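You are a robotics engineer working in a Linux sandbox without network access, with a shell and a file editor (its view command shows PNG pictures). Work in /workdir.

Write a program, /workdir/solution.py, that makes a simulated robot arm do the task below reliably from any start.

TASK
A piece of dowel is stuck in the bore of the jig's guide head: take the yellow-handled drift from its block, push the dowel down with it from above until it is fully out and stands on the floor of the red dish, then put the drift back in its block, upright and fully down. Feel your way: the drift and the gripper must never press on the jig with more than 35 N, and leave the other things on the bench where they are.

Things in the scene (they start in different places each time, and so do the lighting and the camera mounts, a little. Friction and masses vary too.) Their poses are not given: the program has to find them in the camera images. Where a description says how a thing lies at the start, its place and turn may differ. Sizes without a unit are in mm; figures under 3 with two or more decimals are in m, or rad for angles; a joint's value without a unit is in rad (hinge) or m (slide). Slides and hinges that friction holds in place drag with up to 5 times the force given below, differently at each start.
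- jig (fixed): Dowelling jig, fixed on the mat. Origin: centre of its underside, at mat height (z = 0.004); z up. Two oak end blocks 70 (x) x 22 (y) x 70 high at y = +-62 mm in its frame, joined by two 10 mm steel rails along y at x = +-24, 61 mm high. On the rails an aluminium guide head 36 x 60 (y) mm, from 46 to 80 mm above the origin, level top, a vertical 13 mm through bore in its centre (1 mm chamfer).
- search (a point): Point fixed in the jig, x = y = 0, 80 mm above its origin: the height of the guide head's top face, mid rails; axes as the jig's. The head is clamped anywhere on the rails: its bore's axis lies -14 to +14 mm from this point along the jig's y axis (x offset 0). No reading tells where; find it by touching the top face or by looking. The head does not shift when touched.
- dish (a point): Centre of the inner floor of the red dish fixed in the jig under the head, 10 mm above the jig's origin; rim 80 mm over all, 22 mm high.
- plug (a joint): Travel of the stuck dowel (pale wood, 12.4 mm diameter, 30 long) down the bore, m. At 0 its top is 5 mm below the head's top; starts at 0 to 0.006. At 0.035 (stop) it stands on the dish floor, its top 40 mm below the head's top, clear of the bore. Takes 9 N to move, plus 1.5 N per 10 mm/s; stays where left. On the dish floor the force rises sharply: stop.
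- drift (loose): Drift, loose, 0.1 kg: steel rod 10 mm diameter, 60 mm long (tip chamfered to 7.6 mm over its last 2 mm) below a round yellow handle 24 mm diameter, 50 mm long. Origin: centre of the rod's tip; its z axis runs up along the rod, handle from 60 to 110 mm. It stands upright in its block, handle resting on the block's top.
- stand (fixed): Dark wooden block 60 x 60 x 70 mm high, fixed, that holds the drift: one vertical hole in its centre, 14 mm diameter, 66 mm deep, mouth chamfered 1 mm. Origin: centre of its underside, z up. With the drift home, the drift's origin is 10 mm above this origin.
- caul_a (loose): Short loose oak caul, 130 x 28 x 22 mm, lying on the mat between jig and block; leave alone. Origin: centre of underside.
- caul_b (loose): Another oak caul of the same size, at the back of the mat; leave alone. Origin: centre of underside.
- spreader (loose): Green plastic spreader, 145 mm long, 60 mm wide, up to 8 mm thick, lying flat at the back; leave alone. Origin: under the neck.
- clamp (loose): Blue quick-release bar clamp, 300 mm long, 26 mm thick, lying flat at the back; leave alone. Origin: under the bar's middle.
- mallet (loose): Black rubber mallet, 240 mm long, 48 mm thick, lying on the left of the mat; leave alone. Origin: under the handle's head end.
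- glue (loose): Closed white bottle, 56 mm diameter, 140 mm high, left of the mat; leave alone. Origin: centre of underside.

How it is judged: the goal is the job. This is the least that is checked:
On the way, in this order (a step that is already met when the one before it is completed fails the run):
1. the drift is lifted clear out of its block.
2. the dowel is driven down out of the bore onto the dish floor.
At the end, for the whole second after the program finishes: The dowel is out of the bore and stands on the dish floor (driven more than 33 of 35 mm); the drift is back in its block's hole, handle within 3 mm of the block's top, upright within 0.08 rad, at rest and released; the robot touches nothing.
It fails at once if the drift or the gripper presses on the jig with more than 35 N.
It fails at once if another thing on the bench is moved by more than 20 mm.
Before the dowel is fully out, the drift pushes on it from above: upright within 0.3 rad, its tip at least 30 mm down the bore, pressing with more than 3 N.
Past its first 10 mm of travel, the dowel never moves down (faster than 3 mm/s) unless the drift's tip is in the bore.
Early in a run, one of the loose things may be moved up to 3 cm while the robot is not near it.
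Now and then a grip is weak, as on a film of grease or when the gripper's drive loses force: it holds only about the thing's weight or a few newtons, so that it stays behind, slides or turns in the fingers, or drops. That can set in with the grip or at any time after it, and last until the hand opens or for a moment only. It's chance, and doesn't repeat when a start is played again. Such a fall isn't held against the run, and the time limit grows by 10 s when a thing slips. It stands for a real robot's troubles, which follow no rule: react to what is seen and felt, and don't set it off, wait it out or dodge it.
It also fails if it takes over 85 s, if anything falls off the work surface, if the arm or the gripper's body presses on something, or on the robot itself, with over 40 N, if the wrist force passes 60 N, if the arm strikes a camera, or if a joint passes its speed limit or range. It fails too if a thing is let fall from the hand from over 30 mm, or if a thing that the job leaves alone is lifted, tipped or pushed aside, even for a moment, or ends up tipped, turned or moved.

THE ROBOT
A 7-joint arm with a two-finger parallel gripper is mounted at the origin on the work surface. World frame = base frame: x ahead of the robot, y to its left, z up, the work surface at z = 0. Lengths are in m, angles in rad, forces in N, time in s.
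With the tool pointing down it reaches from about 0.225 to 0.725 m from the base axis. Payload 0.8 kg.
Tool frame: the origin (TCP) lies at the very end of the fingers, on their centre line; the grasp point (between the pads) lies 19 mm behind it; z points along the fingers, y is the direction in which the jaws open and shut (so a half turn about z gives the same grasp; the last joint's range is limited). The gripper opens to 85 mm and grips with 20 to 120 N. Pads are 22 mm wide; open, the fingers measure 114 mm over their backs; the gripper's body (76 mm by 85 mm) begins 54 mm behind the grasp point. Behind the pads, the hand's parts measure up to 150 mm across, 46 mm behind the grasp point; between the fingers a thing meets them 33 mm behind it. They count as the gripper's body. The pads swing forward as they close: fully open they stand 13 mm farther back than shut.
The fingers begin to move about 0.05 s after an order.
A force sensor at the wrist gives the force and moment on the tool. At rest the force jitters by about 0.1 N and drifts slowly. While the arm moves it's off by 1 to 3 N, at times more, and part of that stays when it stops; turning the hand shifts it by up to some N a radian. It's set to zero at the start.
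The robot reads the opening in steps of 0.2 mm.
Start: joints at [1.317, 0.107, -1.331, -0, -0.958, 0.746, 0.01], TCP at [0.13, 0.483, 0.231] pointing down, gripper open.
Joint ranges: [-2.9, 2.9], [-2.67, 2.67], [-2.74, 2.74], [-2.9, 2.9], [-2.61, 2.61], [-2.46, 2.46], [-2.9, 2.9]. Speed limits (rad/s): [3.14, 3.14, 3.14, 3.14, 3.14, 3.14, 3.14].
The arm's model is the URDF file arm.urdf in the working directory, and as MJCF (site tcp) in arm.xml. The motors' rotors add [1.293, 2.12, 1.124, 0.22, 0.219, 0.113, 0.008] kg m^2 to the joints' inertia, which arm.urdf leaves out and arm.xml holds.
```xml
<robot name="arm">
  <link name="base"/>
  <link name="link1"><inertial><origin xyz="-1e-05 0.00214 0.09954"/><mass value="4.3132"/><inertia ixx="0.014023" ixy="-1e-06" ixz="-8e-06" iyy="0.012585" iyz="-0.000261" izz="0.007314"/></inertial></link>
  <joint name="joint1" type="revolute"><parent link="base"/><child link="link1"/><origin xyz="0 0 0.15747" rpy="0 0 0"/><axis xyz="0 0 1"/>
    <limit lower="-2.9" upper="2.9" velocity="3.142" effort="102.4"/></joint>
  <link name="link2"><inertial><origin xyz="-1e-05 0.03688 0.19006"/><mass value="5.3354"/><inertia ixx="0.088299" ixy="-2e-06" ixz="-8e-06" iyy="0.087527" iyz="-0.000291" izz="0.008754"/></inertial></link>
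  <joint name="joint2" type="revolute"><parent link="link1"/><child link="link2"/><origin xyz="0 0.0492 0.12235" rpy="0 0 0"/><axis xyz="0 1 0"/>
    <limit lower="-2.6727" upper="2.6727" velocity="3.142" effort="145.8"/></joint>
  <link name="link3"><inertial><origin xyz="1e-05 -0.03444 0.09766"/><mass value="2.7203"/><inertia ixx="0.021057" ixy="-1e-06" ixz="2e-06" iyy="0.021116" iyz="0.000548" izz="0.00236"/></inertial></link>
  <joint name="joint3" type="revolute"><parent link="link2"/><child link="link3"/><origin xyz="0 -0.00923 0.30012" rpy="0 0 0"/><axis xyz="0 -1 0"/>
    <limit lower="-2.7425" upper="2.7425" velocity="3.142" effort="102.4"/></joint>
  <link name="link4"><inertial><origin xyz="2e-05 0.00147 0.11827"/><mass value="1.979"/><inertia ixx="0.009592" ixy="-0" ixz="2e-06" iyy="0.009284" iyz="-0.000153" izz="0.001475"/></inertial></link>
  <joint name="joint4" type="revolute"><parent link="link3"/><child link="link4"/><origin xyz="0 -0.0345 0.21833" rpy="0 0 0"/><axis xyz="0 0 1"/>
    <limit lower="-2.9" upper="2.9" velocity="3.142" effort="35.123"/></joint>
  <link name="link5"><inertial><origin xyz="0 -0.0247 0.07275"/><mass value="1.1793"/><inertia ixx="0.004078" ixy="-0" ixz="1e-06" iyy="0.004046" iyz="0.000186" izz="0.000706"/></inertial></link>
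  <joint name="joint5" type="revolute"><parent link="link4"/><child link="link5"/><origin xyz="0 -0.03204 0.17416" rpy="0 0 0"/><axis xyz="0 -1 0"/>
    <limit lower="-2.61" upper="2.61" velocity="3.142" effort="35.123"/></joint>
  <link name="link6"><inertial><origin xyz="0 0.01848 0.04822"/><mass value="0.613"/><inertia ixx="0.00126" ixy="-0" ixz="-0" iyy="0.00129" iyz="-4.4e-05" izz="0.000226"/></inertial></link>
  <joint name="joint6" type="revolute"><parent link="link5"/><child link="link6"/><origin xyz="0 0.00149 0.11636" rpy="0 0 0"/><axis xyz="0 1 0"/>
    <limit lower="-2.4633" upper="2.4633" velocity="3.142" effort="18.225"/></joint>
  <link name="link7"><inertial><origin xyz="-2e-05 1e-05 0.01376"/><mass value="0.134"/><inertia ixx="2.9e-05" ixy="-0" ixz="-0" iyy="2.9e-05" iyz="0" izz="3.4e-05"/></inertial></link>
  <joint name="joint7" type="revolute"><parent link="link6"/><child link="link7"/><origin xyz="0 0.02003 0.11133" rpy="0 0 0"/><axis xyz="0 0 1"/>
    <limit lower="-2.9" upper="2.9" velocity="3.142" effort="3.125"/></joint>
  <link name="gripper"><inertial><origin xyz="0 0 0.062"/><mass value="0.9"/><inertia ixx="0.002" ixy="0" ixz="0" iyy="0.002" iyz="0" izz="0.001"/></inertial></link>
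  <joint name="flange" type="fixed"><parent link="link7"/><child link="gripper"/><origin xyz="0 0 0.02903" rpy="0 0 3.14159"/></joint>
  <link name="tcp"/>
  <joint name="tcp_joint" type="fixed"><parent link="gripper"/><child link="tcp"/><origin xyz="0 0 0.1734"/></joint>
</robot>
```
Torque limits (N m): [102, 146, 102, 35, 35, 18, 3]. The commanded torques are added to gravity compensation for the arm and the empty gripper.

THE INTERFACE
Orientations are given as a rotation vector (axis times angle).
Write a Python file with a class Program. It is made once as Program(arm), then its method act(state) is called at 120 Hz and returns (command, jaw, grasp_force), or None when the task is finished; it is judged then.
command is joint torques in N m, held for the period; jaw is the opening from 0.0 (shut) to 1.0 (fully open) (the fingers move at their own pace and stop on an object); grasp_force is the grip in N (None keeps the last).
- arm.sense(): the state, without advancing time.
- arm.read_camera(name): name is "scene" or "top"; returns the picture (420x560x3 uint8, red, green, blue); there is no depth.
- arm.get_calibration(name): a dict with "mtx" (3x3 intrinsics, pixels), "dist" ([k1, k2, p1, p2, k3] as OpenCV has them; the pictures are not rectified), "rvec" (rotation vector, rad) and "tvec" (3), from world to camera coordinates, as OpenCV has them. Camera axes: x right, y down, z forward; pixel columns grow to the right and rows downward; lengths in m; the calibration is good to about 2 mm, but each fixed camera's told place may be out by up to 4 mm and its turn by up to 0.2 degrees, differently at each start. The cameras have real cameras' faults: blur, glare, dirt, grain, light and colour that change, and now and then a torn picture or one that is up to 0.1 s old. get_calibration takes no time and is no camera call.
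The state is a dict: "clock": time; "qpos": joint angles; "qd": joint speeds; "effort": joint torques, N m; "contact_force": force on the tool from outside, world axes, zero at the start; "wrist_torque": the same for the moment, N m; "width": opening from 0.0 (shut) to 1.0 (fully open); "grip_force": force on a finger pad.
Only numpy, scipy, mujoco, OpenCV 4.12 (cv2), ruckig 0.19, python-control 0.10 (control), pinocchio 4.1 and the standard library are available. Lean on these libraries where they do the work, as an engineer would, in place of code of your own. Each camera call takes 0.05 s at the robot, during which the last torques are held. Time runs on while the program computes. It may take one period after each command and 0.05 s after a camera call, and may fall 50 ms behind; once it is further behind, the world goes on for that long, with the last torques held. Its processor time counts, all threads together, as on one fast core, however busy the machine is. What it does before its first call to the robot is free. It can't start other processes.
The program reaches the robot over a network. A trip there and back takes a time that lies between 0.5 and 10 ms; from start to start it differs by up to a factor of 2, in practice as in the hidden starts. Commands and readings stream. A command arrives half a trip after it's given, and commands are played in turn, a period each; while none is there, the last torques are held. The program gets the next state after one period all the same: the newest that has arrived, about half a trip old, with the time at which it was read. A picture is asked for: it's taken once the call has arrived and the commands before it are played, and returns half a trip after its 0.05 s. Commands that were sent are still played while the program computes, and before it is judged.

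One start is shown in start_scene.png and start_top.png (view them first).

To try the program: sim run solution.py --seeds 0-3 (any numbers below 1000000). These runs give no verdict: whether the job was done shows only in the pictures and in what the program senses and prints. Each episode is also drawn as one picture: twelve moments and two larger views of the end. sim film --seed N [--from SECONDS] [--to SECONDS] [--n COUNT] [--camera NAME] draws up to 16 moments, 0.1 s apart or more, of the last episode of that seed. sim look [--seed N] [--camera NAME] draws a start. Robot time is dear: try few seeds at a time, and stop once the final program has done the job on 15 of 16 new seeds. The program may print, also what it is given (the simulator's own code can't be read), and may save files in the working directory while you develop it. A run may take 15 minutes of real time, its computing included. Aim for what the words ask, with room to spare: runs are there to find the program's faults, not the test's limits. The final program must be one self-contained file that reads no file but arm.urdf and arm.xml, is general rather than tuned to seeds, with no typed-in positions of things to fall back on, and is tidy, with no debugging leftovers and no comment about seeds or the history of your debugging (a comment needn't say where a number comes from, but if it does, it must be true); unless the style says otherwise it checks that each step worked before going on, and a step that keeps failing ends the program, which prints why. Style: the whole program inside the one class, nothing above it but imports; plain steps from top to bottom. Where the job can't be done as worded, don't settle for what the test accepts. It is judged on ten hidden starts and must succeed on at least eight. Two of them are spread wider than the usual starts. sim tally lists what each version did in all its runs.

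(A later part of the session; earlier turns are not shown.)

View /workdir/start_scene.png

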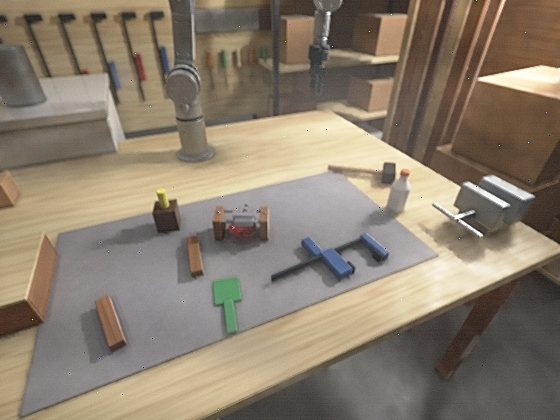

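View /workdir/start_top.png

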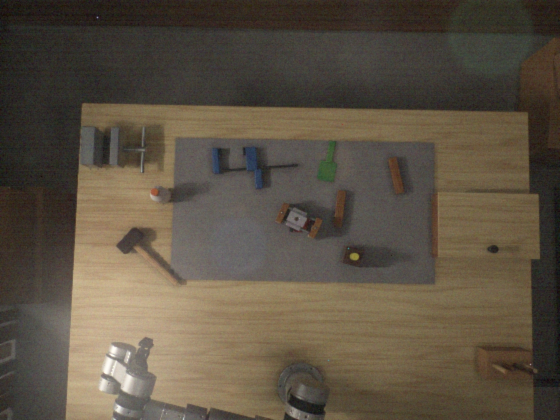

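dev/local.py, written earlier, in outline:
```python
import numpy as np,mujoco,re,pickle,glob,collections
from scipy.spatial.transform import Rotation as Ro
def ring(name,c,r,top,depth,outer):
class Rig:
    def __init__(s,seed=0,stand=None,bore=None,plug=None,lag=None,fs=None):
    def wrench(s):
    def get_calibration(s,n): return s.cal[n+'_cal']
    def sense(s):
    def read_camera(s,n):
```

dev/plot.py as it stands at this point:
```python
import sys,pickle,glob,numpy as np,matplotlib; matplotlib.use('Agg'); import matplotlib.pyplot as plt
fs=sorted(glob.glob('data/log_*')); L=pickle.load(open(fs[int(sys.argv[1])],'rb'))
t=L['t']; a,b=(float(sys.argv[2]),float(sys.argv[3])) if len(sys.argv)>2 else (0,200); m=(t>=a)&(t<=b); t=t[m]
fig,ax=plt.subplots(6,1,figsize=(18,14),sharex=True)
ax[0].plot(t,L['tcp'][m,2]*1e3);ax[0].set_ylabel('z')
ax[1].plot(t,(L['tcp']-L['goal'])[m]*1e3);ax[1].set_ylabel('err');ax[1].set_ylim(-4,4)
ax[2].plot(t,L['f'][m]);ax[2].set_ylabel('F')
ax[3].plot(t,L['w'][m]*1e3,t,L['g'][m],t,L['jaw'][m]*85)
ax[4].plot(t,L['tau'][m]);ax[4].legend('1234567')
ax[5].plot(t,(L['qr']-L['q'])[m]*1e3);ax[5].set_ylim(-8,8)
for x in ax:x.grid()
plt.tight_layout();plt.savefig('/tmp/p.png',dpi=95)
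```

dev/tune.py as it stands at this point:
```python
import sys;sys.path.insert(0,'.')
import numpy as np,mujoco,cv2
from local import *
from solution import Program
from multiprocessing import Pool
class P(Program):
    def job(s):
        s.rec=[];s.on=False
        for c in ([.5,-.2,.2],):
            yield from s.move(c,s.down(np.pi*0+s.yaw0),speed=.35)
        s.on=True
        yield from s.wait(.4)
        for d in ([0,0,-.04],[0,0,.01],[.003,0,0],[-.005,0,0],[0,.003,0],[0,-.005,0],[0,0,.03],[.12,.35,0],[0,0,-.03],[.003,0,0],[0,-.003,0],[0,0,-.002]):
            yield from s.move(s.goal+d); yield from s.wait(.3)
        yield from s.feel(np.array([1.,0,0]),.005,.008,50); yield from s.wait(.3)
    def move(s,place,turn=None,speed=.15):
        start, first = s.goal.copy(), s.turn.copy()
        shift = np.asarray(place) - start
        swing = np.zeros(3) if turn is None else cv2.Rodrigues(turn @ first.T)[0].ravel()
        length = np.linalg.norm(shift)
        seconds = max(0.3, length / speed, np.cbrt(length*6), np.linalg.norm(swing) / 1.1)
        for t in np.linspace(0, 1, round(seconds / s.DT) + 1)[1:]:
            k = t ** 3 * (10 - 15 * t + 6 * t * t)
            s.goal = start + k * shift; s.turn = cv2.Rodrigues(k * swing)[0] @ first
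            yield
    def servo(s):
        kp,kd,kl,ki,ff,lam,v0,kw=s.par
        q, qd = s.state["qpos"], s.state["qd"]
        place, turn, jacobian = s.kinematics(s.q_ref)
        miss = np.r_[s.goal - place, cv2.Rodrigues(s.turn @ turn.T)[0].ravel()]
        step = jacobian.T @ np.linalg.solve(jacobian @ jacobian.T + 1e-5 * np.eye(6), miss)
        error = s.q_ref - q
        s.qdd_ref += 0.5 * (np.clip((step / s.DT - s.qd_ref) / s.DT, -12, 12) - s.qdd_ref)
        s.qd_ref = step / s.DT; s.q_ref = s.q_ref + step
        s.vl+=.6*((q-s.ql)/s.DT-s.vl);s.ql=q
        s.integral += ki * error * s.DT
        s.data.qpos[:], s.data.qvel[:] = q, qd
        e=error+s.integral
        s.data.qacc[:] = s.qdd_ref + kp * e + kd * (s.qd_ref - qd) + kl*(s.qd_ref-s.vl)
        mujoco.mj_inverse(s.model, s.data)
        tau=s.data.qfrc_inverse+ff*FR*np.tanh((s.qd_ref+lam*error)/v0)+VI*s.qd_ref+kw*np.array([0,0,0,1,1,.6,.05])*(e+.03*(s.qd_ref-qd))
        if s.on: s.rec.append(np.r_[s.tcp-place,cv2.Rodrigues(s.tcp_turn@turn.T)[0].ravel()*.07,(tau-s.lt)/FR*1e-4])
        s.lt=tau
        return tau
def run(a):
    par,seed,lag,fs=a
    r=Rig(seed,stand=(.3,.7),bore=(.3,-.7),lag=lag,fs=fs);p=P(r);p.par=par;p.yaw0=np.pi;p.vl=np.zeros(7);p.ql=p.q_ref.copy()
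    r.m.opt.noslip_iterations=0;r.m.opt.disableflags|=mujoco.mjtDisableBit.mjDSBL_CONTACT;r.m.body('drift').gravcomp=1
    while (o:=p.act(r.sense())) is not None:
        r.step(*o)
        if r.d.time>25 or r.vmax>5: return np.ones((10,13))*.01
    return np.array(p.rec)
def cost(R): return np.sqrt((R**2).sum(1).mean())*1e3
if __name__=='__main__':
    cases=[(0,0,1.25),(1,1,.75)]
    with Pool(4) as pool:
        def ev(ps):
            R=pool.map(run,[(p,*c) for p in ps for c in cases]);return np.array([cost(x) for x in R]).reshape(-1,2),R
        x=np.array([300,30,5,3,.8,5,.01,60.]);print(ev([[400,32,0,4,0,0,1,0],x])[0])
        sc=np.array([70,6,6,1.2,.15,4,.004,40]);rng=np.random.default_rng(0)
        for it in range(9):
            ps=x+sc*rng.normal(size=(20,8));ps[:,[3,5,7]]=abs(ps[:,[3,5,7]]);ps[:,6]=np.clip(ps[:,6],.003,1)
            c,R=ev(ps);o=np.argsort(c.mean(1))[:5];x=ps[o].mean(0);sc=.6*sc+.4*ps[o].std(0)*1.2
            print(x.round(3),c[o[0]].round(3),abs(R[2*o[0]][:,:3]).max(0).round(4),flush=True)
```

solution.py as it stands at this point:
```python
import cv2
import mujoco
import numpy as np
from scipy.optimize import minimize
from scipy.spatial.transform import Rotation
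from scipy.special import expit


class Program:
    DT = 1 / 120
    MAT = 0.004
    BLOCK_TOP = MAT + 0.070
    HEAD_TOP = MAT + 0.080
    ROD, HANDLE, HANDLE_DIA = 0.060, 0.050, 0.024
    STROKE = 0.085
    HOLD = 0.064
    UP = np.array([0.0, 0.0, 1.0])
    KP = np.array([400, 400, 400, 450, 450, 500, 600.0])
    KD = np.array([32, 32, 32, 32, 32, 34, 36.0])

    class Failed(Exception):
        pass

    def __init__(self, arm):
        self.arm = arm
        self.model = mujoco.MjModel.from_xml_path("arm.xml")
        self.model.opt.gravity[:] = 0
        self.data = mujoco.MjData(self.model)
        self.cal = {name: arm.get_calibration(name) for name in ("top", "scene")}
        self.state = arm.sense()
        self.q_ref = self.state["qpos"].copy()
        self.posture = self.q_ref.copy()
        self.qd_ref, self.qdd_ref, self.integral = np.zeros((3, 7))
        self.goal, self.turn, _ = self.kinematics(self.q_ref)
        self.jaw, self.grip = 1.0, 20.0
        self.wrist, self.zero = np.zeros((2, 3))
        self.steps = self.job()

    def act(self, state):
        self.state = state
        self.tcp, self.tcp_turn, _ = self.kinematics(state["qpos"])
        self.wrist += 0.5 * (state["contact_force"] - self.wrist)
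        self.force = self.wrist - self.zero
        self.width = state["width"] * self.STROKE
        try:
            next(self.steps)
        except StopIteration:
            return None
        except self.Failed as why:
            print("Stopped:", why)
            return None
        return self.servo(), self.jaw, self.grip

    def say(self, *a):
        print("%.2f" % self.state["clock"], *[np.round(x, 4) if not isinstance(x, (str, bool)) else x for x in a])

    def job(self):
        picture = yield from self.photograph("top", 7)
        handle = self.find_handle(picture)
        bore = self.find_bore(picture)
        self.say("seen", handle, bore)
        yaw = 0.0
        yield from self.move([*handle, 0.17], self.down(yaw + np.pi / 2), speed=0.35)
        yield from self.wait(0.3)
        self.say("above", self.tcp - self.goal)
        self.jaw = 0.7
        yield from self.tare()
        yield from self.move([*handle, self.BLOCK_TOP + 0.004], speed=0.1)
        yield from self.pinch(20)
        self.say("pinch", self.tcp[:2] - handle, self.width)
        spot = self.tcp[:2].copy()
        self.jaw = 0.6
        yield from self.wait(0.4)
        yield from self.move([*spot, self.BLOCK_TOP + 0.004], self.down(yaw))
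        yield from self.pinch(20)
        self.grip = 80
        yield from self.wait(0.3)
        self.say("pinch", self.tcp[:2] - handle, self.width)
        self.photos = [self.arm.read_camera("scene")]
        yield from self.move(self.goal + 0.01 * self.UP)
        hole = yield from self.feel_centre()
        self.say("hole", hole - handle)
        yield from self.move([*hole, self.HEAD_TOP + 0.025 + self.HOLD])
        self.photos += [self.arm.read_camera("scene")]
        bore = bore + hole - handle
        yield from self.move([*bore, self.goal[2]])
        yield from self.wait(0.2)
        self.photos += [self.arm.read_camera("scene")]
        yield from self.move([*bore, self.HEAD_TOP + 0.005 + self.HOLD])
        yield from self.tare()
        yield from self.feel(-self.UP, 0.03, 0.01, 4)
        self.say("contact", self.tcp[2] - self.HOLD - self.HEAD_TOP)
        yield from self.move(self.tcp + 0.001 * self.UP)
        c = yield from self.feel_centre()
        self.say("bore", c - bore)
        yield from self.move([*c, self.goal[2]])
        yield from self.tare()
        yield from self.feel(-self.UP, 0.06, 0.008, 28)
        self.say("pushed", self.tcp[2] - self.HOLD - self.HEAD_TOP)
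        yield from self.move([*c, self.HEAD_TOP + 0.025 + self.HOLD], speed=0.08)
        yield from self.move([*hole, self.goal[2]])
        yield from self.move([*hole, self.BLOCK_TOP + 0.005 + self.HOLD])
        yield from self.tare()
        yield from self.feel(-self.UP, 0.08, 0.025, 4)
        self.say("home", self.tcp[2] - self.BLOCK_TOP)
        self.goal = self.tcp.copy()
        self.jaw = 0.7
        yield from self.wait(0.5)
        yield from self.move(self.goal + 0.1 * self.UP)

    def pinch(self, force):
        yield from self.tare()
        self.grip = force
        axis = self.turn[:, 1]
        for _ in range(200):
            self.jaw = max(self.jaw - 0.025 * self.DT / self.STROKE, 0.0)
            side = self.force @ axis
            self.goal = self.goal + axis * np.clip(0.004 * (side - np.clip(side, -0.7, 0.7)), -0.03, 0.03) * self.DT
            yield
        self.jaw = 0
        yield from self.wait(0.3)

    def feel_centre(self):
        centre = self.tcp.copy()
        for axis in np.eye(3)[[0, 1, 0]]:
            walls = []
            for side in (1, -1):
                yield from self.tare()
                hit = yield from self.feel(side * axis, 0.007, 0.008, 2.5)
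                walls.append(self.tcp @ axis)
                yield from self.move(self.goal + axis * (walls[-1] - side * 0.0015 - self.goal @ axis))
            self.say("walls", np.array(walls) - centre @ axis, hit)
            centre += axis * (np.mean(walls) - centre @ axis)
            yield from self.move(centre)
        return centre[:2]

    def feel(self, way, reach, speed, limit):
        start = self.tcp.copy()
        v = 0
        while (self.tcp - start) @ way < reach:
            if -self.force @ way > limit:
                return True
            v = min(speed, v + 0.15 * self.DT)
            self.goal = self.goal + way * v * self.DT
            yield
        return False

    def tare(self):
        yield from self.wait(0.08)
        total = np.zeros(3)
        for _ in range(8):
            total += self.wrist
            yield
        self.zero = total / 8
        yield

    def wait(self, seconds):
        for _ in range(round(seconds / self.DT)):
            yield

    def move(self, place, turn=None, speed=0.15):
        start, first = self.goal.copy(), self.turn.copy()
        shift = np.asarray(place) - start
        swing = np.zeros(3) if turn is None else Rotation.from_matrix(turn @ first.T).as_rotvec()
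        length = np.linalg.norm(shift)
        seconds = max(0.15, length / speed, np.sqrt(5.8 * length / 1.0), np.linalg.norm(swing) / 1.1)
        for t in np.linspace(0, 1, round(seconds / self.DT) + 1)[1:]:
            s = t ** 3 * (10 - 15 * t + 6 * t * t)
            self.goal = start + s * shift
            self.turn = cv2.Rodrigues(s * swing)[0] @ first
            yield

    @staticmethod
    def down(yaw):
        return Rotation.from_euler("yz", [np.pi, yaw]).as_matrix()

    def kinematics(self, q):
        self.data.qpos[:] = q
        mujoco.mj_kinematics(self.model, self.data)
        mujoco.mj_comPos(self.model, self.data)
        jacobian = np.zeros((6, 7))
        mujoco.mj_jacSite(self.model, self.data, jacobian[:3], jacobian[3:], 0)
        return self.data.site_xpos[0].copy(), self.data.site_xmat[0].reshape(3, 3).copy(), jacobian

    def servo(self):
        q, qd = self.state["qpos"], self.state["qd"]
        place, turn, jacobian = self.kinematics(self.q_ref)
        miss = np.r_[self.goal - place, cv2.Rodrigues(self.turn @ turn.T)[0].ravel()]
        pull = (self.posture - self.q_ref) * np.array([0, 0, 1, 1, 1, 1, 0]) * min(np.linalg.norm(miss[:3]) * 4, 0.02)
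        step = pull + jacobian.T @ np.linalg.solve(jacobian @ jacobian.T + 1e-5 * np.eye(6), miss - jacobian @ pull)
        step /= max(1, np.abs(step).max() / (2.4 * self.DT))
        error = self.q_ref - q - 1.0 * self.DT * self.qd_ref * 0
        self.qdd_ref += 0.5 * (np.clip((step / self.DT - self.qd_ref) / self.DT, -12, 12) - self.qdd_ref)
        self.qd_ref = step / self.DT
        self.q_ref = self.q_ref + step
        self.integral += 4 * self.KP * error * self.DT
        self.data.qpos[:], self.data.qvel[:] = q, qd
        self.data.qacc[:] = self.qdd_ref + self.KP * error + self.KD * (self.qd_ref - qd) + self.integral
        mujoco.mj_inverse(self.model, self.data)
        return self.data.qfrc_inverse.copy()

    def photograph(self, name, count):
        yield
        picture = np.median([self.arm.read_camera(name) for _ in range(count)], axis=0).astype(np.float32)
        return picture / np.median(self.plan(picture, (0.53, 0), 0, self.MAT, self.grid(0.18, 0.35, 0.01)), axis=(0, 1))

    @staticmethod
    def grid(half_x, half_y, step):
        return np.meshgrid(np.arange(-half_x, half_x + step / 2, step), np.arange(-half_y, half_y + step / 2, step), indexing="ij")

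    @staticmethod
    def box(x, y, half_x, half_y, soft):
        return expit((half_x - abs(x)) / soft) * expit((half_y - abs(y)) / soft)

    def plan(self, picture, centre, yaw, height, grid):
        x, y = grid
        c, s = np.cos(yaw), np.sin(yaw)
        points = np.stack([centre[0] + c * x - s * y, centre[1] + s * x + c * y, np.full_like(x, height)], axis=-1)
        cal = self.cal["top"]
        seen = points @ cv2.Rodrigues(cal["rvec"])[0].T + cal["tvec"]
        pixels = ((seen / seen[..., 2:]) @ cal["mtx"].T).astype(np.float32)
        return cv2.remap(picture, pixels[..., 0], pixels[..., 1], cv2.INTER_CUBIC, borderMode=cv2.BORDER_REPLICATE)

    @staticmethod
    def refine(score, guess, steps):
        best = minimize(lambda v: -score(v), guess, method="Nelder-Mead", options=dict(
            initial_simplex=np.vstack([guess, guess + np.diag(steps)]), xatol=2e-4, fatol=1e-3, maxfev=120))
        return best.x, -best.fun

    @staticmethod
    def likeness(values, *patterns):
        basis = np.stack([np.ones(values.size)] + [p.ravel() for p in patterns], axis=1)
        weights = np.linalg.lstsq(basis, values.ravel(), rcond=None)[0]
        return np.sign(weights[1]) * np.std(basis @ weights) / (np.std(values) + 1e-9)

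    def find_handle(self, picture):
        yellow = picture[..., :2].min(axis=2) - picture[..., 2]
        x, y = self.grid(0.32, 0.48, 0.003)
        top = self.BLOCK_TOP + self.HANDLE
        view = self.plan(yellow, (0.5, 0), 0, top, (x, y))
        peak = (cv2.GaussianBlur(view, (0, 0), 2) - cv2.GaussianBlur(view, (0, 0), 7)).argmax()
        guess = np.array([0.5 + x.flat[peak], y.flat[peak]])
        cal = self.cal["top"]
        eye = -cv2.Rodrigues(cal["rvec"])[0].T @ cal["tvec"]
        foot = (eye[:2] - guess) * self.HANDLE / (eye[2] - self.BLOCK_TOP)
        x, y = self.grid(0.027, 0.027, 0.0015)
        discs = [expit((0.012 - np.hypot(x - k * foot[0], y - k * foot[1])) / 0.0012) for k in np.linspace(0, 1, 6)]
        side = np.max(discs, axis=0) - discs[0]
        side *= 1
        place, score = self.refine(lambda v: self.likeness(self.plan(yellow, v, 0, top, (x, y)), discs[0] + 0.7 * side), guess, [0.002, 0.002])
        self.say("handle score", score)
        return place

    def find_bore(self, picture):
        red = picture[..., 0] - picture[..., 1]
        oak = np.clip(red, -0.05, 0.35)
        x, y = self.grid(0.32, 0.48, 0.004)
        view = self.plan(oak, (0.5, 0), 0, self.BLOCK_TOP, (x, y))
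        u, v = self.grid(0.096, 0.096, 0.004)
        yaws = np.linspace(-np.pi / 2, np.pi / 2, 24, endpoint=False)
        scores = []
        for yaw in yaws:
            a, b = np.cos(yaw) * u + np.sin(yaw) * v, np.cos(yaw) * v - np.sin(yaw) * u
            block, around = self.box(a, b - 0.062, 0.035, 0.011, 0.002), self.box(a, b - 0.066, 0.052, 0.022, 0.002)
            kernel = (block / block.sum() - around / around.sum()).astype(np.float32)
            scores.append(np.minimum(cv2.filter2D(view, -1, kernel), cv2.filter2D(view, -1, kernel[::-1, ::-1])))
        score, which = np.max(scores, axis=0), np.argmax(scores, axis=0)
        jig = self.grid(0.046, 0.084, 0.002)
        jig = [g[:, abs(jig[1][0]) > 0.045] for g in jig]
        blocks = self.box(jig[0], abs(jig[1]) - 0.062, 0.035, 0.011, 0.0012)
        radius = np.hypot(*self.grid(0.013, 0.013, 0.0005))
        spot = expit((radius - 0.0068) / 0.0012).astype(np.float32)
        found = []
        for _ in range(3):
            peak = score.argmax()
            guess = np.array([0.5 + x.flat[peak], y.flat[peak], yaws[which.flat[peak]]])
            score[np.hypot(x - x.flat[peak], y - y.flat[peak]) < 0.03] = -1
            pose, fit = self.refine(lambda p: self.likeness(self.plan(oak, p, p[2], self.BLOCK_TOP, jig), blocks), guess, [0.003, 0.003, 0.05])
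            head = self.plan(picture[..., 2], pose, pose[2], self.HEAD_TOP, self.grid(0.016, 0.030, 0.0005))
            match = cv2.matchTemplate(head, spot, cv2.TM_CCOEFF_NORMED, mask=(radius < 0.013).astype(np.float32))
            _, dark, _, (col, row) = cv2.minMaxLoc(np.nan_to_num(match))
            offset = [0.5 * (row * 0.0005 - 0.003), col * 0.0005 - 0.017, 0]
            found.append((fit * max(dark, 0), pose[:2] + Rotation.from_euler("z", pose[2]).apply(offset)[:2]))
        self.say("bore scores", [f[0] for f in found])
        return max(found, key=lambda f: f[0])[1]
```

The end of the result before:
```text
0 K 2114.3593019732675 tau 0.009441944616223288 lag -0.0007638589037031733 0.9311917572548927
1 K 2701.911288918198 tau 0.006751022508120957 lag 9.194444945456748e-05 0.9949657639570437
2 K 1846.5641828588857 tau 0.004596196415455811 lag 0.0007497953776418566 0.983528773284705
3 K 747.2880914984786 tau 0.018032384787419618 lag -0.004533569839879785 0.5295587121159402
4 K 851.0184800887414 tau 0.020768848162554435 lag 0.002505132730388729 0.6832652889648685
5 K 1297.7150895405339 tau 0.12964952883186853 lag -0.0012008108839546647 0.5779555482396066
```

```bash
cd /workdir; sed -i "s/r.m.body('drift').gravcomp=1/r.m.body_gravcomp[r.m.body('drift').id]=1/" dev/tune.py; export OMP_NUM_THREADS=1 OPENBLAS_NUM_THREADS=1; time python dev/tune.py
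```

```text
[[ 1.85920912 10.10970183]
 [ 0.99662365  9.51724259]]
[2.85155e+02 2.43370e+01 1.67800e+00 2.60500e+00 6.44000e-01 6.61100e+00
 8.00000e-03 6.88930e+01] [0.902 1.055] [0.002  0.0013 0.0023]
[2.96616e+02 2.07340e+01 1.29200e+00 2.42700e+00 7.20000e-01 5.50700e+00
 7.00000e-03 7.68690e+01] [1.046 0.955] [0.0021 0.0017 0.0023]
[2.76562e+02 2.01300e+01 3.60600e+00 2.29400e+00 8.03000e-01 5.16200e+00
 7.00000e-03 8.28160e+01] [0.906 0.785] [0.0023 0.001  0.0016]
[2.67784e+02 1.77860e+01 4.56300e+00 2.20400e+00 9.62000e-01 3.83700e+00
 6.00000e-03 1.03475e+02] [0.697 0.898] [0.0013 0.0009 0.0015]
[2.42288e+02 1.94560e+01 4.34200e+00 1.70100e+00 9.78000e-01 3.69300e+00
 6.00000e-03 1.03740e+02] [0.782 0.815] [0.0016 0.001  0.0015]
[2.37355e+02 1.98880e+01 5.08000e+00 2.12300e+00 9.64000e-01 4.00300e+00
 5.00000e-03 9.26980e+01] [0.741 0.842] [0.0016 0.001  0.0014]
[2.47437e+02 2.09510e+01 5.71400e+00 2.31400e+00 9.31000e-01 4.58300e+00
 4.00000e-03 9.76990e+01] [0.65  0.898] [0.0014 0.0009 0.0013]
[2.32154e+02 2.16490e+01 7.06900e+00 2.59300e+00 9.60000e-01 3.98800e+00
 3.00000e-03 1.13965e+02] [0.804 0.64 ] [0.0014 0.0011 0.0016]
[2.72429e+02 2.09870e+01 8.16300e+00 1.92400e+00 9.29000e-01 4.21000e+00
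 4.00000e-03 1.23389e+02] [0.689 0.702] [0.0014 0.0009 0.0014]

real	1m34.725s
user	5m21.123s
sys	0m1.148s
```

```bash
cd /workdir; python - <<'E'
s=open('solution.py').read()
vision=s[s.index('    def photograph'):]
head='''import cv2
import mujoco
import numpy as np
from scipy.optimize import minimize
from scipy.spatial.transform import Rotation
from scipy.special import expit


class Program:
    DT = 1 / 120
    UP = np.array([0.0, 0.0, 1.0])

    MAT = 0.004
    BLOCK_TOP = MAT + 0.070
    HEAD_TOP = MAT + 0.080
    DOWEL_OUT = HEAD_TOP - 0.040
    ROD, HANDLE, HANDLE_RADIUS = 0.060, 0.050, 0.012

    STROKE = 0.085
    HOLD = ROD + 0.004
    CARRY = HEAD_TOP + HANDLE + HOLD
    PUSH_LIMIT = 30.0

    FRICTION = np.array([1.25, 2.8, 2.6, 0.62, 0.57, 0.34, 0.055])
    VISCOUS = np.array([1.0, 1.5, 2.0, 0.5, 0.4, 0.35, 0.09])
    WRIST_STIFFNESS = np.array([0, 0, 0, 100, 100, 60, 5.0])

    class Setback(Exception):
        pass

    def __init__(self, arm):
        self.arm = arm
        self.model = mujoco.MjModel.from_xml_path("arm.xml")
        self.model.opt.gravity[:] = 0
        self.model.opt.disableflags |= mujoco.mjtDisableBit.mjDSBL_CONSTRAINT
        self.data = mujoco.MjData(self.model)
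        self.cal = {name: arm.get_calibration(name) for name in ("top", "scene")}
        self.state = arm.sense()
        self.posture = self.q_ref = self.state["qpos"].copy()
        self.qd_ref, self.qdd_ref, self.link_speed, self.integral = np.zeros((4, 7))
        self.goal, self.turn, _ = self.kinematics(self.q_ref)
        self.wrist, self.zero = np.zeros((2, 3))
        self.jaw, self.grip = 1.0, 20.0
        self.holding = self.dowel_out = False
        self.steps = self.job()

    def act(self, state):
        elapsed = state["clock"] - self.state["clock"]
        if elapsed > 0:
            self.link_speed += 0.6 * ((state["qpos"] - self.state["qpos"]) / elapsed - self.link_speed)
        self.state = state
        self.tcp, self.tcp_turn, _ = self.kinematics(state["qpos"])
        self.wrist += 0.5 * (state["contact_force"] - self.wrist)
        self.force = self.wrist - self.zero
        self.width = state["width"] * self.STROKE
        try:
            next(self.steps)
        except StopIteration:
            return None
        except self.Setback as why:
            print("Stopped:", why)
            return None
        return self.servo(), self.jaw, self.grip

    def say(self, *a):
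        print("%.2f" % self.state["clock"], *[np.round(x, 4) if not isinstance(x, (str, bool)) else x for x in a])

    def job(self):
        yield from self.survey()
        where = "block"
        for _ in range(5):
            try:
                if where == "block":
                    yield from self.take_from_block()
                elif where == "bore":
                    yield from self.take_from_bore()
                else:
                    raise SystemExit
                if not self.dowel_out:
                    yield from self.enter_bore()
                    yield from self.push_dowel()
                yield from self.put_back()
            except self.Setback as why:
                self.say("Setback:", str(why))
                if self.holding:
                    yield from self.put_back()
            where = yield from self.look_for_drift()
            if where == "block" and self.dowel_out:
                print("Done: the dowel is out and the drift is back in its block.")
                return
            if where == "lying": return
        raise self.Setback("the job still failed after five tries")

    def survey(self):
        picture = yield from self.photograph("top", 7)
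        self.block_seen, self.bore_seen = self.find_handle(picture), self.find_bore(picture)
        self.block = self.block_seen.copy()
        self.say("seen", self.block_seen, self.bore_seen)

    def take_from_block(self):
        level = self.BLOCK_TOP - self.ROD + self.HOLD
        self.jaw = 0.7
        yield from self.move([*self.block, level + 0.075], self.down(-np.pi / 2), speed=0.35)
        yield from self.move([*self.block, level], guard=12)
        yield from self.pinch()
        self.say("pinch", self.tcp[:2] - self.block, self.width)
        self.jaw = 0.65
        yield from self.wait(0.3)
        yield from self.move([*self.goal[:2], level], self.down(np.pi))
        yield from self.pinch()
        self.say("pinch", self.tcp[:2] - self.block, self.width)
        yield from self.squeeze()
        yield from self.move(self.goal + 0.008 * self.UP)
        for axis in (1, 0):
            if not (yield from self.centre_in_hole(axis)):
                yield from self.set_down()
                raise self.Setback("the block's hole was not felt through the drift")
        self.block = self.goal[:2].copy()
        self.bore = self.bore_seen + self.block - self.block_seen
        self.say("hole", self.block - self.block_seen)
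        yield from self.rise()

    def take_from_bore(self):
        self.jaw = 0.6
        level = self.DOWEL_OUT + self.HOLD
        yield from self.move([*self.bore, level + 0.075], self.down(np.pi), speed=0.3)
        yield from self.move([*self.bore, level], guard=12)
        yield from self.pinch()
        yield from self.squeeze()

    def enter_bore(self):
        yield from self.enter(self.bore, self.HEAD_TOP, 0.0035, 0.014)
        self.say("in bore", self.tcp[2] - self.HOLD - self.HEAD_TOP, self.tcp[:2] - self.bore)

    def push_dowel(self):
        start, floor = self.tcp[2], self.DOWEL_OUT + self.HOLD
        drag = []

        def limit():
            if 0.006 < self.tcp[2] - floor < 0.022:
                drag.append(self.force[2])
            if drag and abs(self.tcp[2] - floor) < 0.003:
                return min(np.percentile(drag, 80) + 8, self.PUSH_LIMIT)
            return self.PUSH_LIMIT

        stopped = yield from self.lower(floor - 0.012, 0.010, limit)
        self.say("pushed", self.tcp[2] - floor, start - self.tcp[2], np.median(drag) if drag else 0, self.force, self.tcp[:2] - self.bore)
        if not stopped or start - self.tcp[2] < 0.026:
            raise self.Setback("the dowel did not go down to the dish floor")
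        self.dowel_out = True
        self.bore = self.tcp[:2].copy()
        if abs(self.tcp[2] - floor) > 0.003:
            self.say("The drift has slid in the fingers: gripping it anew.")
            yield from self.release()
            yield from self.move([*self.bore, floor])
            yield from self.pinch()
            yield from self.squeeze()

    def put_back(self):
        yield from self.enter(self.block, self.BLOCK_TOP, 0.010, self.ROD + 0.008)
        self.say("home", self.tcp[2] - self.BLOCK_TOP, self.tcp[:2] - self.block)
        yield from self.release()

    def look_for_drift(self):
        self.jaw = 0.7
        yield from self.wait(0.2)
        yield from self.rise()
        yield from self.move([*(0.3 * self.goal[:2] / np.linalg.norm(self.goal[:2])), self.CARRY], self.down(np.pi), speed=0.3)
        yield from self.wait(0.2)
        picture = yield from self.photograph("top", 5)
        self.photos = [picture, self.arm.read_camera("scene")]
        seen = self.find_handle(picture)
        self.say("look", seen - self.block_seen, seen - self.bore_seen)
        if np.linalg.norm(seen - self.block_seen) < 0.008:
            return "block"
        if np.linalg.norm(seen - self.bore_seen) < 0.014:
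            return "bore"
        return "lying"

    def enter(self, hole, rim, enough, most):
        yield from self.rise()
        yield from self.move([*hole, self.CARRY], speed=0.2, guard=20)
        rim += self.HOLD
        face = None
        for turn in range(19):
            yield from self.tare()
            if face is None:
                yield from self.lower(rim + 0.006, 0.035, lambda: 7)
            yield from self.lower(rim - 0.012, 0.015, lambda: 7)
            if self.tcp[2] < rim - enough or face is not None and self.tcp[2] < face - 0.0035:
                break
            self.say("stopped at", self.tcp[2] - rim, self.tcp[:2] - hole, self.force)
            level = self.tcp[2]
            yield from self.move([*self.goal[:2], level + 0.001])
            if face is None and (yield from self.centre_in_hole(1)):
                break
            face = level if face is None else max(face, level)
            angle, radius = 2.4 * turn, 0.0028 * np.sqrt(turn + 1)
            yield from self.move([*self.goal[:2], face + 0.003])
            yield from self.move([*(hole + radius * np.array([np.cos(angle), np.sin(angle)])), face + 0.003])
        else:
            raise self.Setback("the hole was not found by touch")
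        yield from self.lower(rim - most, 0.03, lambda: 7)

    def set_down(self):
        yield from self.tare()
        yield from self.lower(self.BLOCK_TOP + 0.001, 0.015, lambda: 7)
        yield from self.release()

    def rise(self):
        if self.goal[2] < self.CARRY:
            yield from self.move([*self.goal[:2], self.CARRY], speed=0.1)

    def pinch(self):
        yield from self.tare()
        self.grip, axis = 20.0, self.turn[:, 1]
        while self.jaw * self.STROKE > 2 * self.HANDLE_RADIUS - 0.010:
            self.jaw -= 0.03 * self.DT / self.STROKE
            self.goal = self.goal + axis * (self.give() @ axis)
            yield from self.tick()
        self.jaw = 0.0

    def squeeze(self):
        if abs(self.width - 2 * self.HANDLE_RADIUS) > 0.004:
            raise self.Setback("the fingers did not close on the handle")
        self.holding = True
        for self.grip in np.linspace(20, 80, 30):
            yield from self.tick()

    def release(self):
        yield from self.move([*self.goal[:2], self.tcp[2]])
        self.holding, self.jaw = False, 0.55
        yield from self.wait(0.35)

    def centre_in_hole(self, index):
        axis, start = np.eye(3)[index], self.goal.copy()
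        walls = []
        yield from self.tare()
        for way in (axis, -axis):
            speed = 0.0
            while -self.force @ way < 2.5:
                if (self.tcp - start) @ way > 0.007:
                    yield from self.move(start)
                    return False
                speed = min(speed + 0.06 * self.DT, 0.008)
                self.goal = self.goal + way * speed * self.DT
                yield from self.tick()
            walls.append((self.tcp + self.HOLD / 2 * self.tcp_turn[:, 2])[index])
            place = start.copy()
            place[index] = np.mean(walls) if len(walls) == 2 else walls[0] - 0.002
            yield from self.move(place)
        self.say("walls", np.array(walls) - start[index])
        return True

    def lower(self, floor, speed, limit):
        rate, stalled = 0.0, 0
        while self.tcp[2] > floor:
            spare = limit() - self.force[2]
            rate = min(rate + 0.15 * self.DT, speed, max(speed / 6, 0.002) * spare)
            self.goal = self.goal + self.give() * [1, 1, 0] - rate * self.DT * self.UP
            stalled = stalled + 1 if spare < 2 else 0
            if stalled > 30:
                return True
            yield from self.tick()
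        return False

    def give(self):
        return np.clip(0.003 * (self.force - np.clip(self.force, -1.2, 1.2)), -0.025, 0.025) * self.DT

    def move(self, place, turn=None, speed=0.15, guard=None):
        start, first, force = self.goal.copy(), self.turn.copy(), self.wrist.copy()
        shift = np.asarray(place) - start
        swing = np.zeros(3) if turn is None else Rotation.from_matrix(turn @ first.T).as_rotvec()
        length = np.linalg.norm(shift)
        seconds = max(0.25, length / speed, np.cbrt(8 * length), np.linalg.norm(swing) / 1.1)
        for t in np.linspace(0, 1, round(seconds / self.DT) + 1)[1:]:
            s = t ** 3 * (10 - 15 * t + 6 * t * t)
            self.goal = start + s * shift
            self.turn = cv2.Rodrigues(s * swing)[0] @ first
            yield from self.tick()
            if guard and np.linalg.norm(self.wrist - force) > guard:
                yield from self.move(self.tcp - 0.005 * shift / length)
                raise self.Setback("the hand met something on its way")

    def tare(self):
        yield from self.wait(0.1)
        readings = []
        for _ in range(10):
            readings.append(self.wrist.copy())
            yield from self.tick()
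        self.zero = np.mean(readings, axis=0)
        yield from self.tick()

    def wait(self, seconds):
        for _ in range(round(seconds / self.DT)):
            yield from self.tick()

    def tick(self):
        yield
        if self.holding and self.width < 2 * self.HANDLE_RADIUS - 0.007:
            self.holding = False
            raise self.Setback("the drift slipped out of the fingers")

    @staticmethod
    def down(yaw):
        return Rotation.from_euler("yz", [np.pi, yaw]).as_matrix()

    def kinematics(self, q):
        self.data.qpos[:] = q
        mujoco.mj_kinematics(self.model, self.data)
        mujoco.mj_comPos(self.model, self.data)
        jacobian = np.zeros((6, 7))
        mujoco.mj_jacSite(self.model, self.data, jacobian[:3], jacobian[3:], 0)
        return self.data.site_xpos[0].copy(), self.data.site_xmat[0].reshape(3, 3).copy(), jacobian

    def servo(self):
        q, qd = self.state["qpos"], self.state["qd"]
        place, turn, jacobian = self.kinematics(self.q_ref)
        miss = np.r_[self.goal - place, cv2.Rodrigues(self.turn @ turn.T)[0].ravel()]
        pull = (self.posture - self.q_ref) * np.array([0, 0, 1, 1, 1, 1, 0]) * min(np.linalg.norm(miss[:3]) * 4, 0.02)
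        step = pull + jacobian.T @ np.linalg.solve(jacobian @ jacobian.T + 1e-5 * np.eye(6), miss - jacobian @ pull)
        step /= max(1, np.abs(step).max() / (2.4 * self.DT))
        error = self.q_ref - q
        speed = step / self.DT
        self.qdd_ref += 0.5 * (np.clip((speed - self.qd_ref) / self.DT, -12, 12) - self.qdd_ref)
        self.q_ref, self.qd_ref = self.q_ref + step, speed
        self.integral = np.clip(self.integral + 2.2 * error * self.DT, -0.05, 0.05)
        self.data.qpos[:], self.data.qvel[:] = q, qd
        self.data.qacc[:] = self.qdd_ref + 250 * (error + self.integral) + 21 * (speed - qd) + 6.5 * (speed - self.link_speed)
        mujoco.mj_inverse(self.model, self.data)
        friction = self.FRICTION * np.tanh((speed + 4 * error) / 0.005) + self.VISCOUS * speed
        return self.data.qfrc_inverse + friction + self.WRIST_STIFFNESS * (error + self.integral + 0.03 * (speed - qd))

'''
open('solution.py','w').write(head+vision)
E
cat > dev/ltest.py <<'E'
import sys;sys.path.insert(0,'.')
import numpy as np,io,contextlib,pickle,time
from local import *
from solution import Program
from multiprocessing import Pool
class P(Program):
    def find_handle(s,pic): return s.arm.d.geom('handle').xpos[:2]+s.err
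    def find_bore(s,pic): return s.arm.bore+s.err+s.berr
def run(seed,slip=None,berr=1.2,save=False):
    r=Rig(seed);p=P(r);g=np.random.default_rng(seed+99);p.err=g.uniform(-.007,.007,2);p.berr=g.normal(size=2)*berr*1e-3
    buf=io.StringIO();log=[]
    with contextlib.redirect_stdout(buf):
        while (o:=p.act(st:=r.sense())) is not None and r.d.time<100:
            if slip:
                t=r.d.time
                if slip[0]<t<slip[0]+slip[1] and not getattr(r,'over',0):
                    r.weak=slip[2]
                    if p.jaw>.4 : r.over=1
                else: r.weak=None
            r.step(*o)
            log.append(dict(t=st['clock'],q=st['qpos'],qr=p.q_ref,tau=o[0],f=st['contact_force'],tcp=p.tcp,goal=p.goal.copy(),w=p.width,g=st['grip_force'],jaw=p.jaw))
    if save: pickle.dump({k:np.array([x[k] for x in log]) for k in log[0]},open('data/log_0local.pkl','wb'))
    b=r.d.body('drift');ok=r.d.qpos[16]>.033 and np.linalg.norm(b.xpos-[*r.stand,.014])<.004
    return f'seed {seed} {slip} ok={ok} t={r.d.time:.1f} peak={r.peak:.1f} q={r.qmax:.2f} v={r.vmax:.2f} err={p.err.round(4)} berr={p.berr.round(4)} drift={b.xpos.round(3)}\n',buf.getvalue()
if __name__=='__main__':
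    with Pool(4) as pool:
        for a,b in pool.starmap(run,eval(sys.argv[1])): print(a+(b if len(sys.argv)>2 or 'ok=False' in a else ''),end='')
E
export OMP_NUM_THREADS=1 OPENBLAS_NUM_THREADS=1; time python dev/ltest.py "[(i,None,1.2,i==0) for i in range(4)]" v; python dev/plot.py 0
```

View /tmp/p.png

```text
seed 0 None ok=True t=100.0 peak=12.1 q=0.70 v=2.09 err=[0.0001 0.0009] berr=[0.0001 0.0008] drift=[0.513 0.06  0.014]
0.01 seen [0.5121 0.0612] [ 0.4633 -0.2221]
4.58 pinch [-0.0001 -0.0001] 0.024
7.88 pinch [ 0.0001 -0.0002] 0.024
10.31 walls [ 0.0011 -0.0029]
12.66 walls [ 0.0019 -0.0018]
12.66 hole [ 0.     -0.0009]
18.52 in bore -0.0095 [ 0.0002 -0.    ]
22.68 pushed -0.012 0.0425 10.7743 [-0.0535 -1.2226 12.908 ] [-0.0001 -0.    ]
22.68 Setback: the dowel did not go down to the dish floor
30.72 home 0.0042 [0.001  0.0001]
34.12 look [0.0017 0.0001] [0.0505 0.2834]
38.41 pinch [0.0008 0.    ] 0.024
41.71 pinch [-0.0001 -0.    ] 0.024
44.18 walls [ 0.0019 -0.0016]
46.32 walls [ 0.0008 -0.003 ]
46.32 hole [-0.001  -0.0008]
51.87 in bore -0.0143 [ 0.0005 -0.0003]
55.63 pushed -0.0121 0.0378 -0.61 [-0.1978  0.8777 -0.7617] [ 0.     -0.0001]
55.63 Setback: the dowel did not go down to the dish floor
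63.22 home 0.0038 [-0.0001  0.0001]
66.63 look [0.0006 0.0002] [0.0495 0.2835]
70.92 pinch [ 0.0008 -0.    ] 0.024
74.22 pinch [-0.0001  0.    ] 0.024
76.77 walls [ 0.0018 -0.0021]
79.12 walls [ 0.0019 -0.0019]
79.12 hole [-0.0011 -0.0009]
84.65 in bore -0.0141 [ 0.0006 -0.0003]
88.43 pushed -0.0121 0.038 -0.5374 [-0.228   0.2187 -0.6471] [ 0. -0.]
88.43 Setback: the dowel did not go down to the dish floor
96.03 home 0.0038 [0.     0.0001]
99.44 look [0.0006 0.0001] [0.0495 0.2834]
seed 1 None ok=True t=100.0 peak=18.8 q=0.70 v=2.07 err=[0.0047 0.0014] berr=[0.0009 0.0007] drift=[ 0.669 -0.086  0.014]
0.01 seen [ 0.6733 -0.0847] [0.6459 0.1557]
5.16 pinch [-0.0026 -0.0001] 0.024
8.46 pinch [-0.0013 -0.0005] 0.024
10.63 walls [ 0.0003 -0.0028]
12.66 walls [ 0.0001 -0.0036]
12.66 hole [-0.0032 -0.0013]
18.24 in bore -0.0073 [ 0.0005 -0.0002]
22.63 pushed -0.012 0.0448 17.5991 [ 0.5675  0.4264 19.6003] [-0.0005 -0.0003]
22.63 Setback: the dowel did not go down to the dish floor
30.45 home 0.0041 [0.0001 0.    ]
34.10 look [0.0007 0.0001] [ 0.0281 -0.2403]
38.41 pinch [ 0.     -0.0001] 0.024
41.71 pinch [ 0.     -0.0001] 0.024
44.20 walls [ 0.0018 -0.0015]
46.34 walls [ 0.0004 -0.0033]
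46.34 hole [-0.0046 -0.0011]
51.72 in bore -0.0141 [0. 0.]
55.46 pushed -0.012 0.0379 -0.3476 [-0.2006  0.112   0.8429] [-0.  0.]
55.46 Setback: the dowel did not go down to the dish floor
62.88 home 0.0041 [ 0.0001 -0.    ]
66.54 look [0.0005 0.0002] [ 0.028  -0.2402]
70.84 pinch [0.0002 0.    ] 0.024
74.14 pinch [0.0001 0.0001] 0.0238
76.65 walls [ 0.0019 -0.0021]
78.94 walls [ 0.0017 -0.0021]
78.94 hole [-0.0048 -0.0013]
84.32 in bore -0.0141 [0.0001 0.0001]
88.06 pushed -0.0121 0.038 0.1237 [ 0.2152 -0.5083  1.1911] [-0.  0.]
88.06 Setback: the dowel did not go down to the dish floor
95.47 home 0.0041 [ 0.0001 -0.0001]
99.13 look [ 0.0005 -0.    ] [ 0.028  -0.2404]
seed 2 None ok=False t=100.0 peak=17.8 q=0.70 v=2.08 err=[ 0.0062 -0.002 ] berr=[0.0007 0.0009] drift=[0.52  0.254 0.054]
0.01 seen [0.5249 0.2516] [ 0.4844 -0.1951]
4.46 pinch [-0.0042 -0.0009] 0.024
7.76 pinch [-0.0028  0.0013] 0.024
10.10 walls [0.0025 0.0003]
12.47 walls [ 0.0037 -0.0001]
12.47 hole [-0.0012  0.0017]
18.99 in bore -0.0072 [ 0.0003 -0.    ]
23.41 pushed -0.012 0.0448 16.7758 [ 0.6554 -0.4244 18.4076] [-0.0012 -0.    ]
23.41 Setback: the dowel did not go down to the dish floor
33.90 home 0.0048 [-0.0002  0.0002]
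37.42 look [ 0.001  -0.0001] [0.0415 0.4466]
41.70 pinch [-0.0029 -0.0006] 0.024
45.00 pinch [-0.0019  0.    ] 0.024
47.36 walls [ 0.0022 -0.0008]
49.16 walls [ 0.0001 -0.0037]
49.16 hole [-0.005   0.0024]
55.49 in bore -0.014 [-0.0001 -0.0002]
59.30 pushed -0.0121 0.038 0.6167 [-0.4958 -1.2154  0.3357] [-0.0001 -0.0003]
59.30 Setback: the dowel did not go down to the dish floor
67.68 home 0.0038 [-0.      0.0002]
71.21 look [0.0009 0.0007] [0.0414 0.4473]
75.49 pinch [-0.0003 -0.0001] 0.024
78.79 pinch [ 0. -0.] 0.024
81.17 walls [ 0.0013 -0.002 ]
83.16 walls [ 0.001  -0.0029]
83.16 hole [-0.006   0.0021]
89.49 in bore -0.014 [ 0.0001 -0.0002]
93.30 pushed -0.0121 0.0381 -0.2903 [ 0.3095  0.2147 -0.1128] [-0. -0.]
93.30 Setback: the dowel did not go down to the dish floor
seed 3 None ok=True t=100.0 peak=18.9 q=0.70 v=2.08 err=[-0.0048  0.0012] berr=[ 0.0011 -0.0013] drift=[0.505 0.25  0.014]
0.01 seen [0.4997 0.2515] [ 0.567  -0.1233]
4.43 pinch [0.0026 0.0001] 0.024
7.73 pinch [ 0.0015 -0.0004] 0.024
9.86 walls [ 0.0003 -0.0028]
12.17 walls [ 0.0038 -0.    ]
12.17 hole [ 0.0034 -0.0013]
18.53 in bore -0.01 [-0.0002  0.0002]
22.67 pushed -0.012 0.042 15.9849 [ 0.5477 -0.3651 17.756 ] [-0.0013  0.0003]
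22.67 Setback: the dowel did not go down to the dish floor
30.86 home 0.0039 [0.0002 0.0001]
34.36 look [-0.0003 -0.0002] [-0.0676  0.3745]
38.64 pinch [0.0004 0.    ] 0.024
41.94 pinch [-0.0001 -0.0001] 0.024
44.42 walls [ 0.002  -0.0019]
46.57 walls [ 0.0028 -0.0011]
46.57 hole [ 0.0043 -0.0012]
52.56 in bore -0.0141 [-0.0004  0.0002]
56.59 pushed -0.012 0.0379 0.9395 [-1.9224  1.1551  8.5372] [0.     0.0008]
56.59 Setback: the dowel did not go down to the dish floor
64.65 home 0.004 [ 0.0001 -0.0001]
68.16 look [ 0.0007 -0.    ] [-0.0666  0.3747]
72.44 pinch [0.0004 0.0001] 0.0238
75.74 pinch [-0.     -0.0001] 0.024
78.26 walls [ 0.002 -0.002]
80.32 walls [ 0.002  -0.0019]
80.32 hole [ 0.0043 -0.0012]
86.32 in bore -0.0141 [-0.0004  0.0002]
90.36 pushed -0.012 0.0379 0.7341 [-2.1134  1.3181  8.4068] [-0.0004  0.0002]
90.36 Setback: the dowel did not go down to the dish floor
98.42 home 0.004 [0.0001 0.    ]

real	0m21.900s
user	1m21.675s
sys	0m0.307s
```

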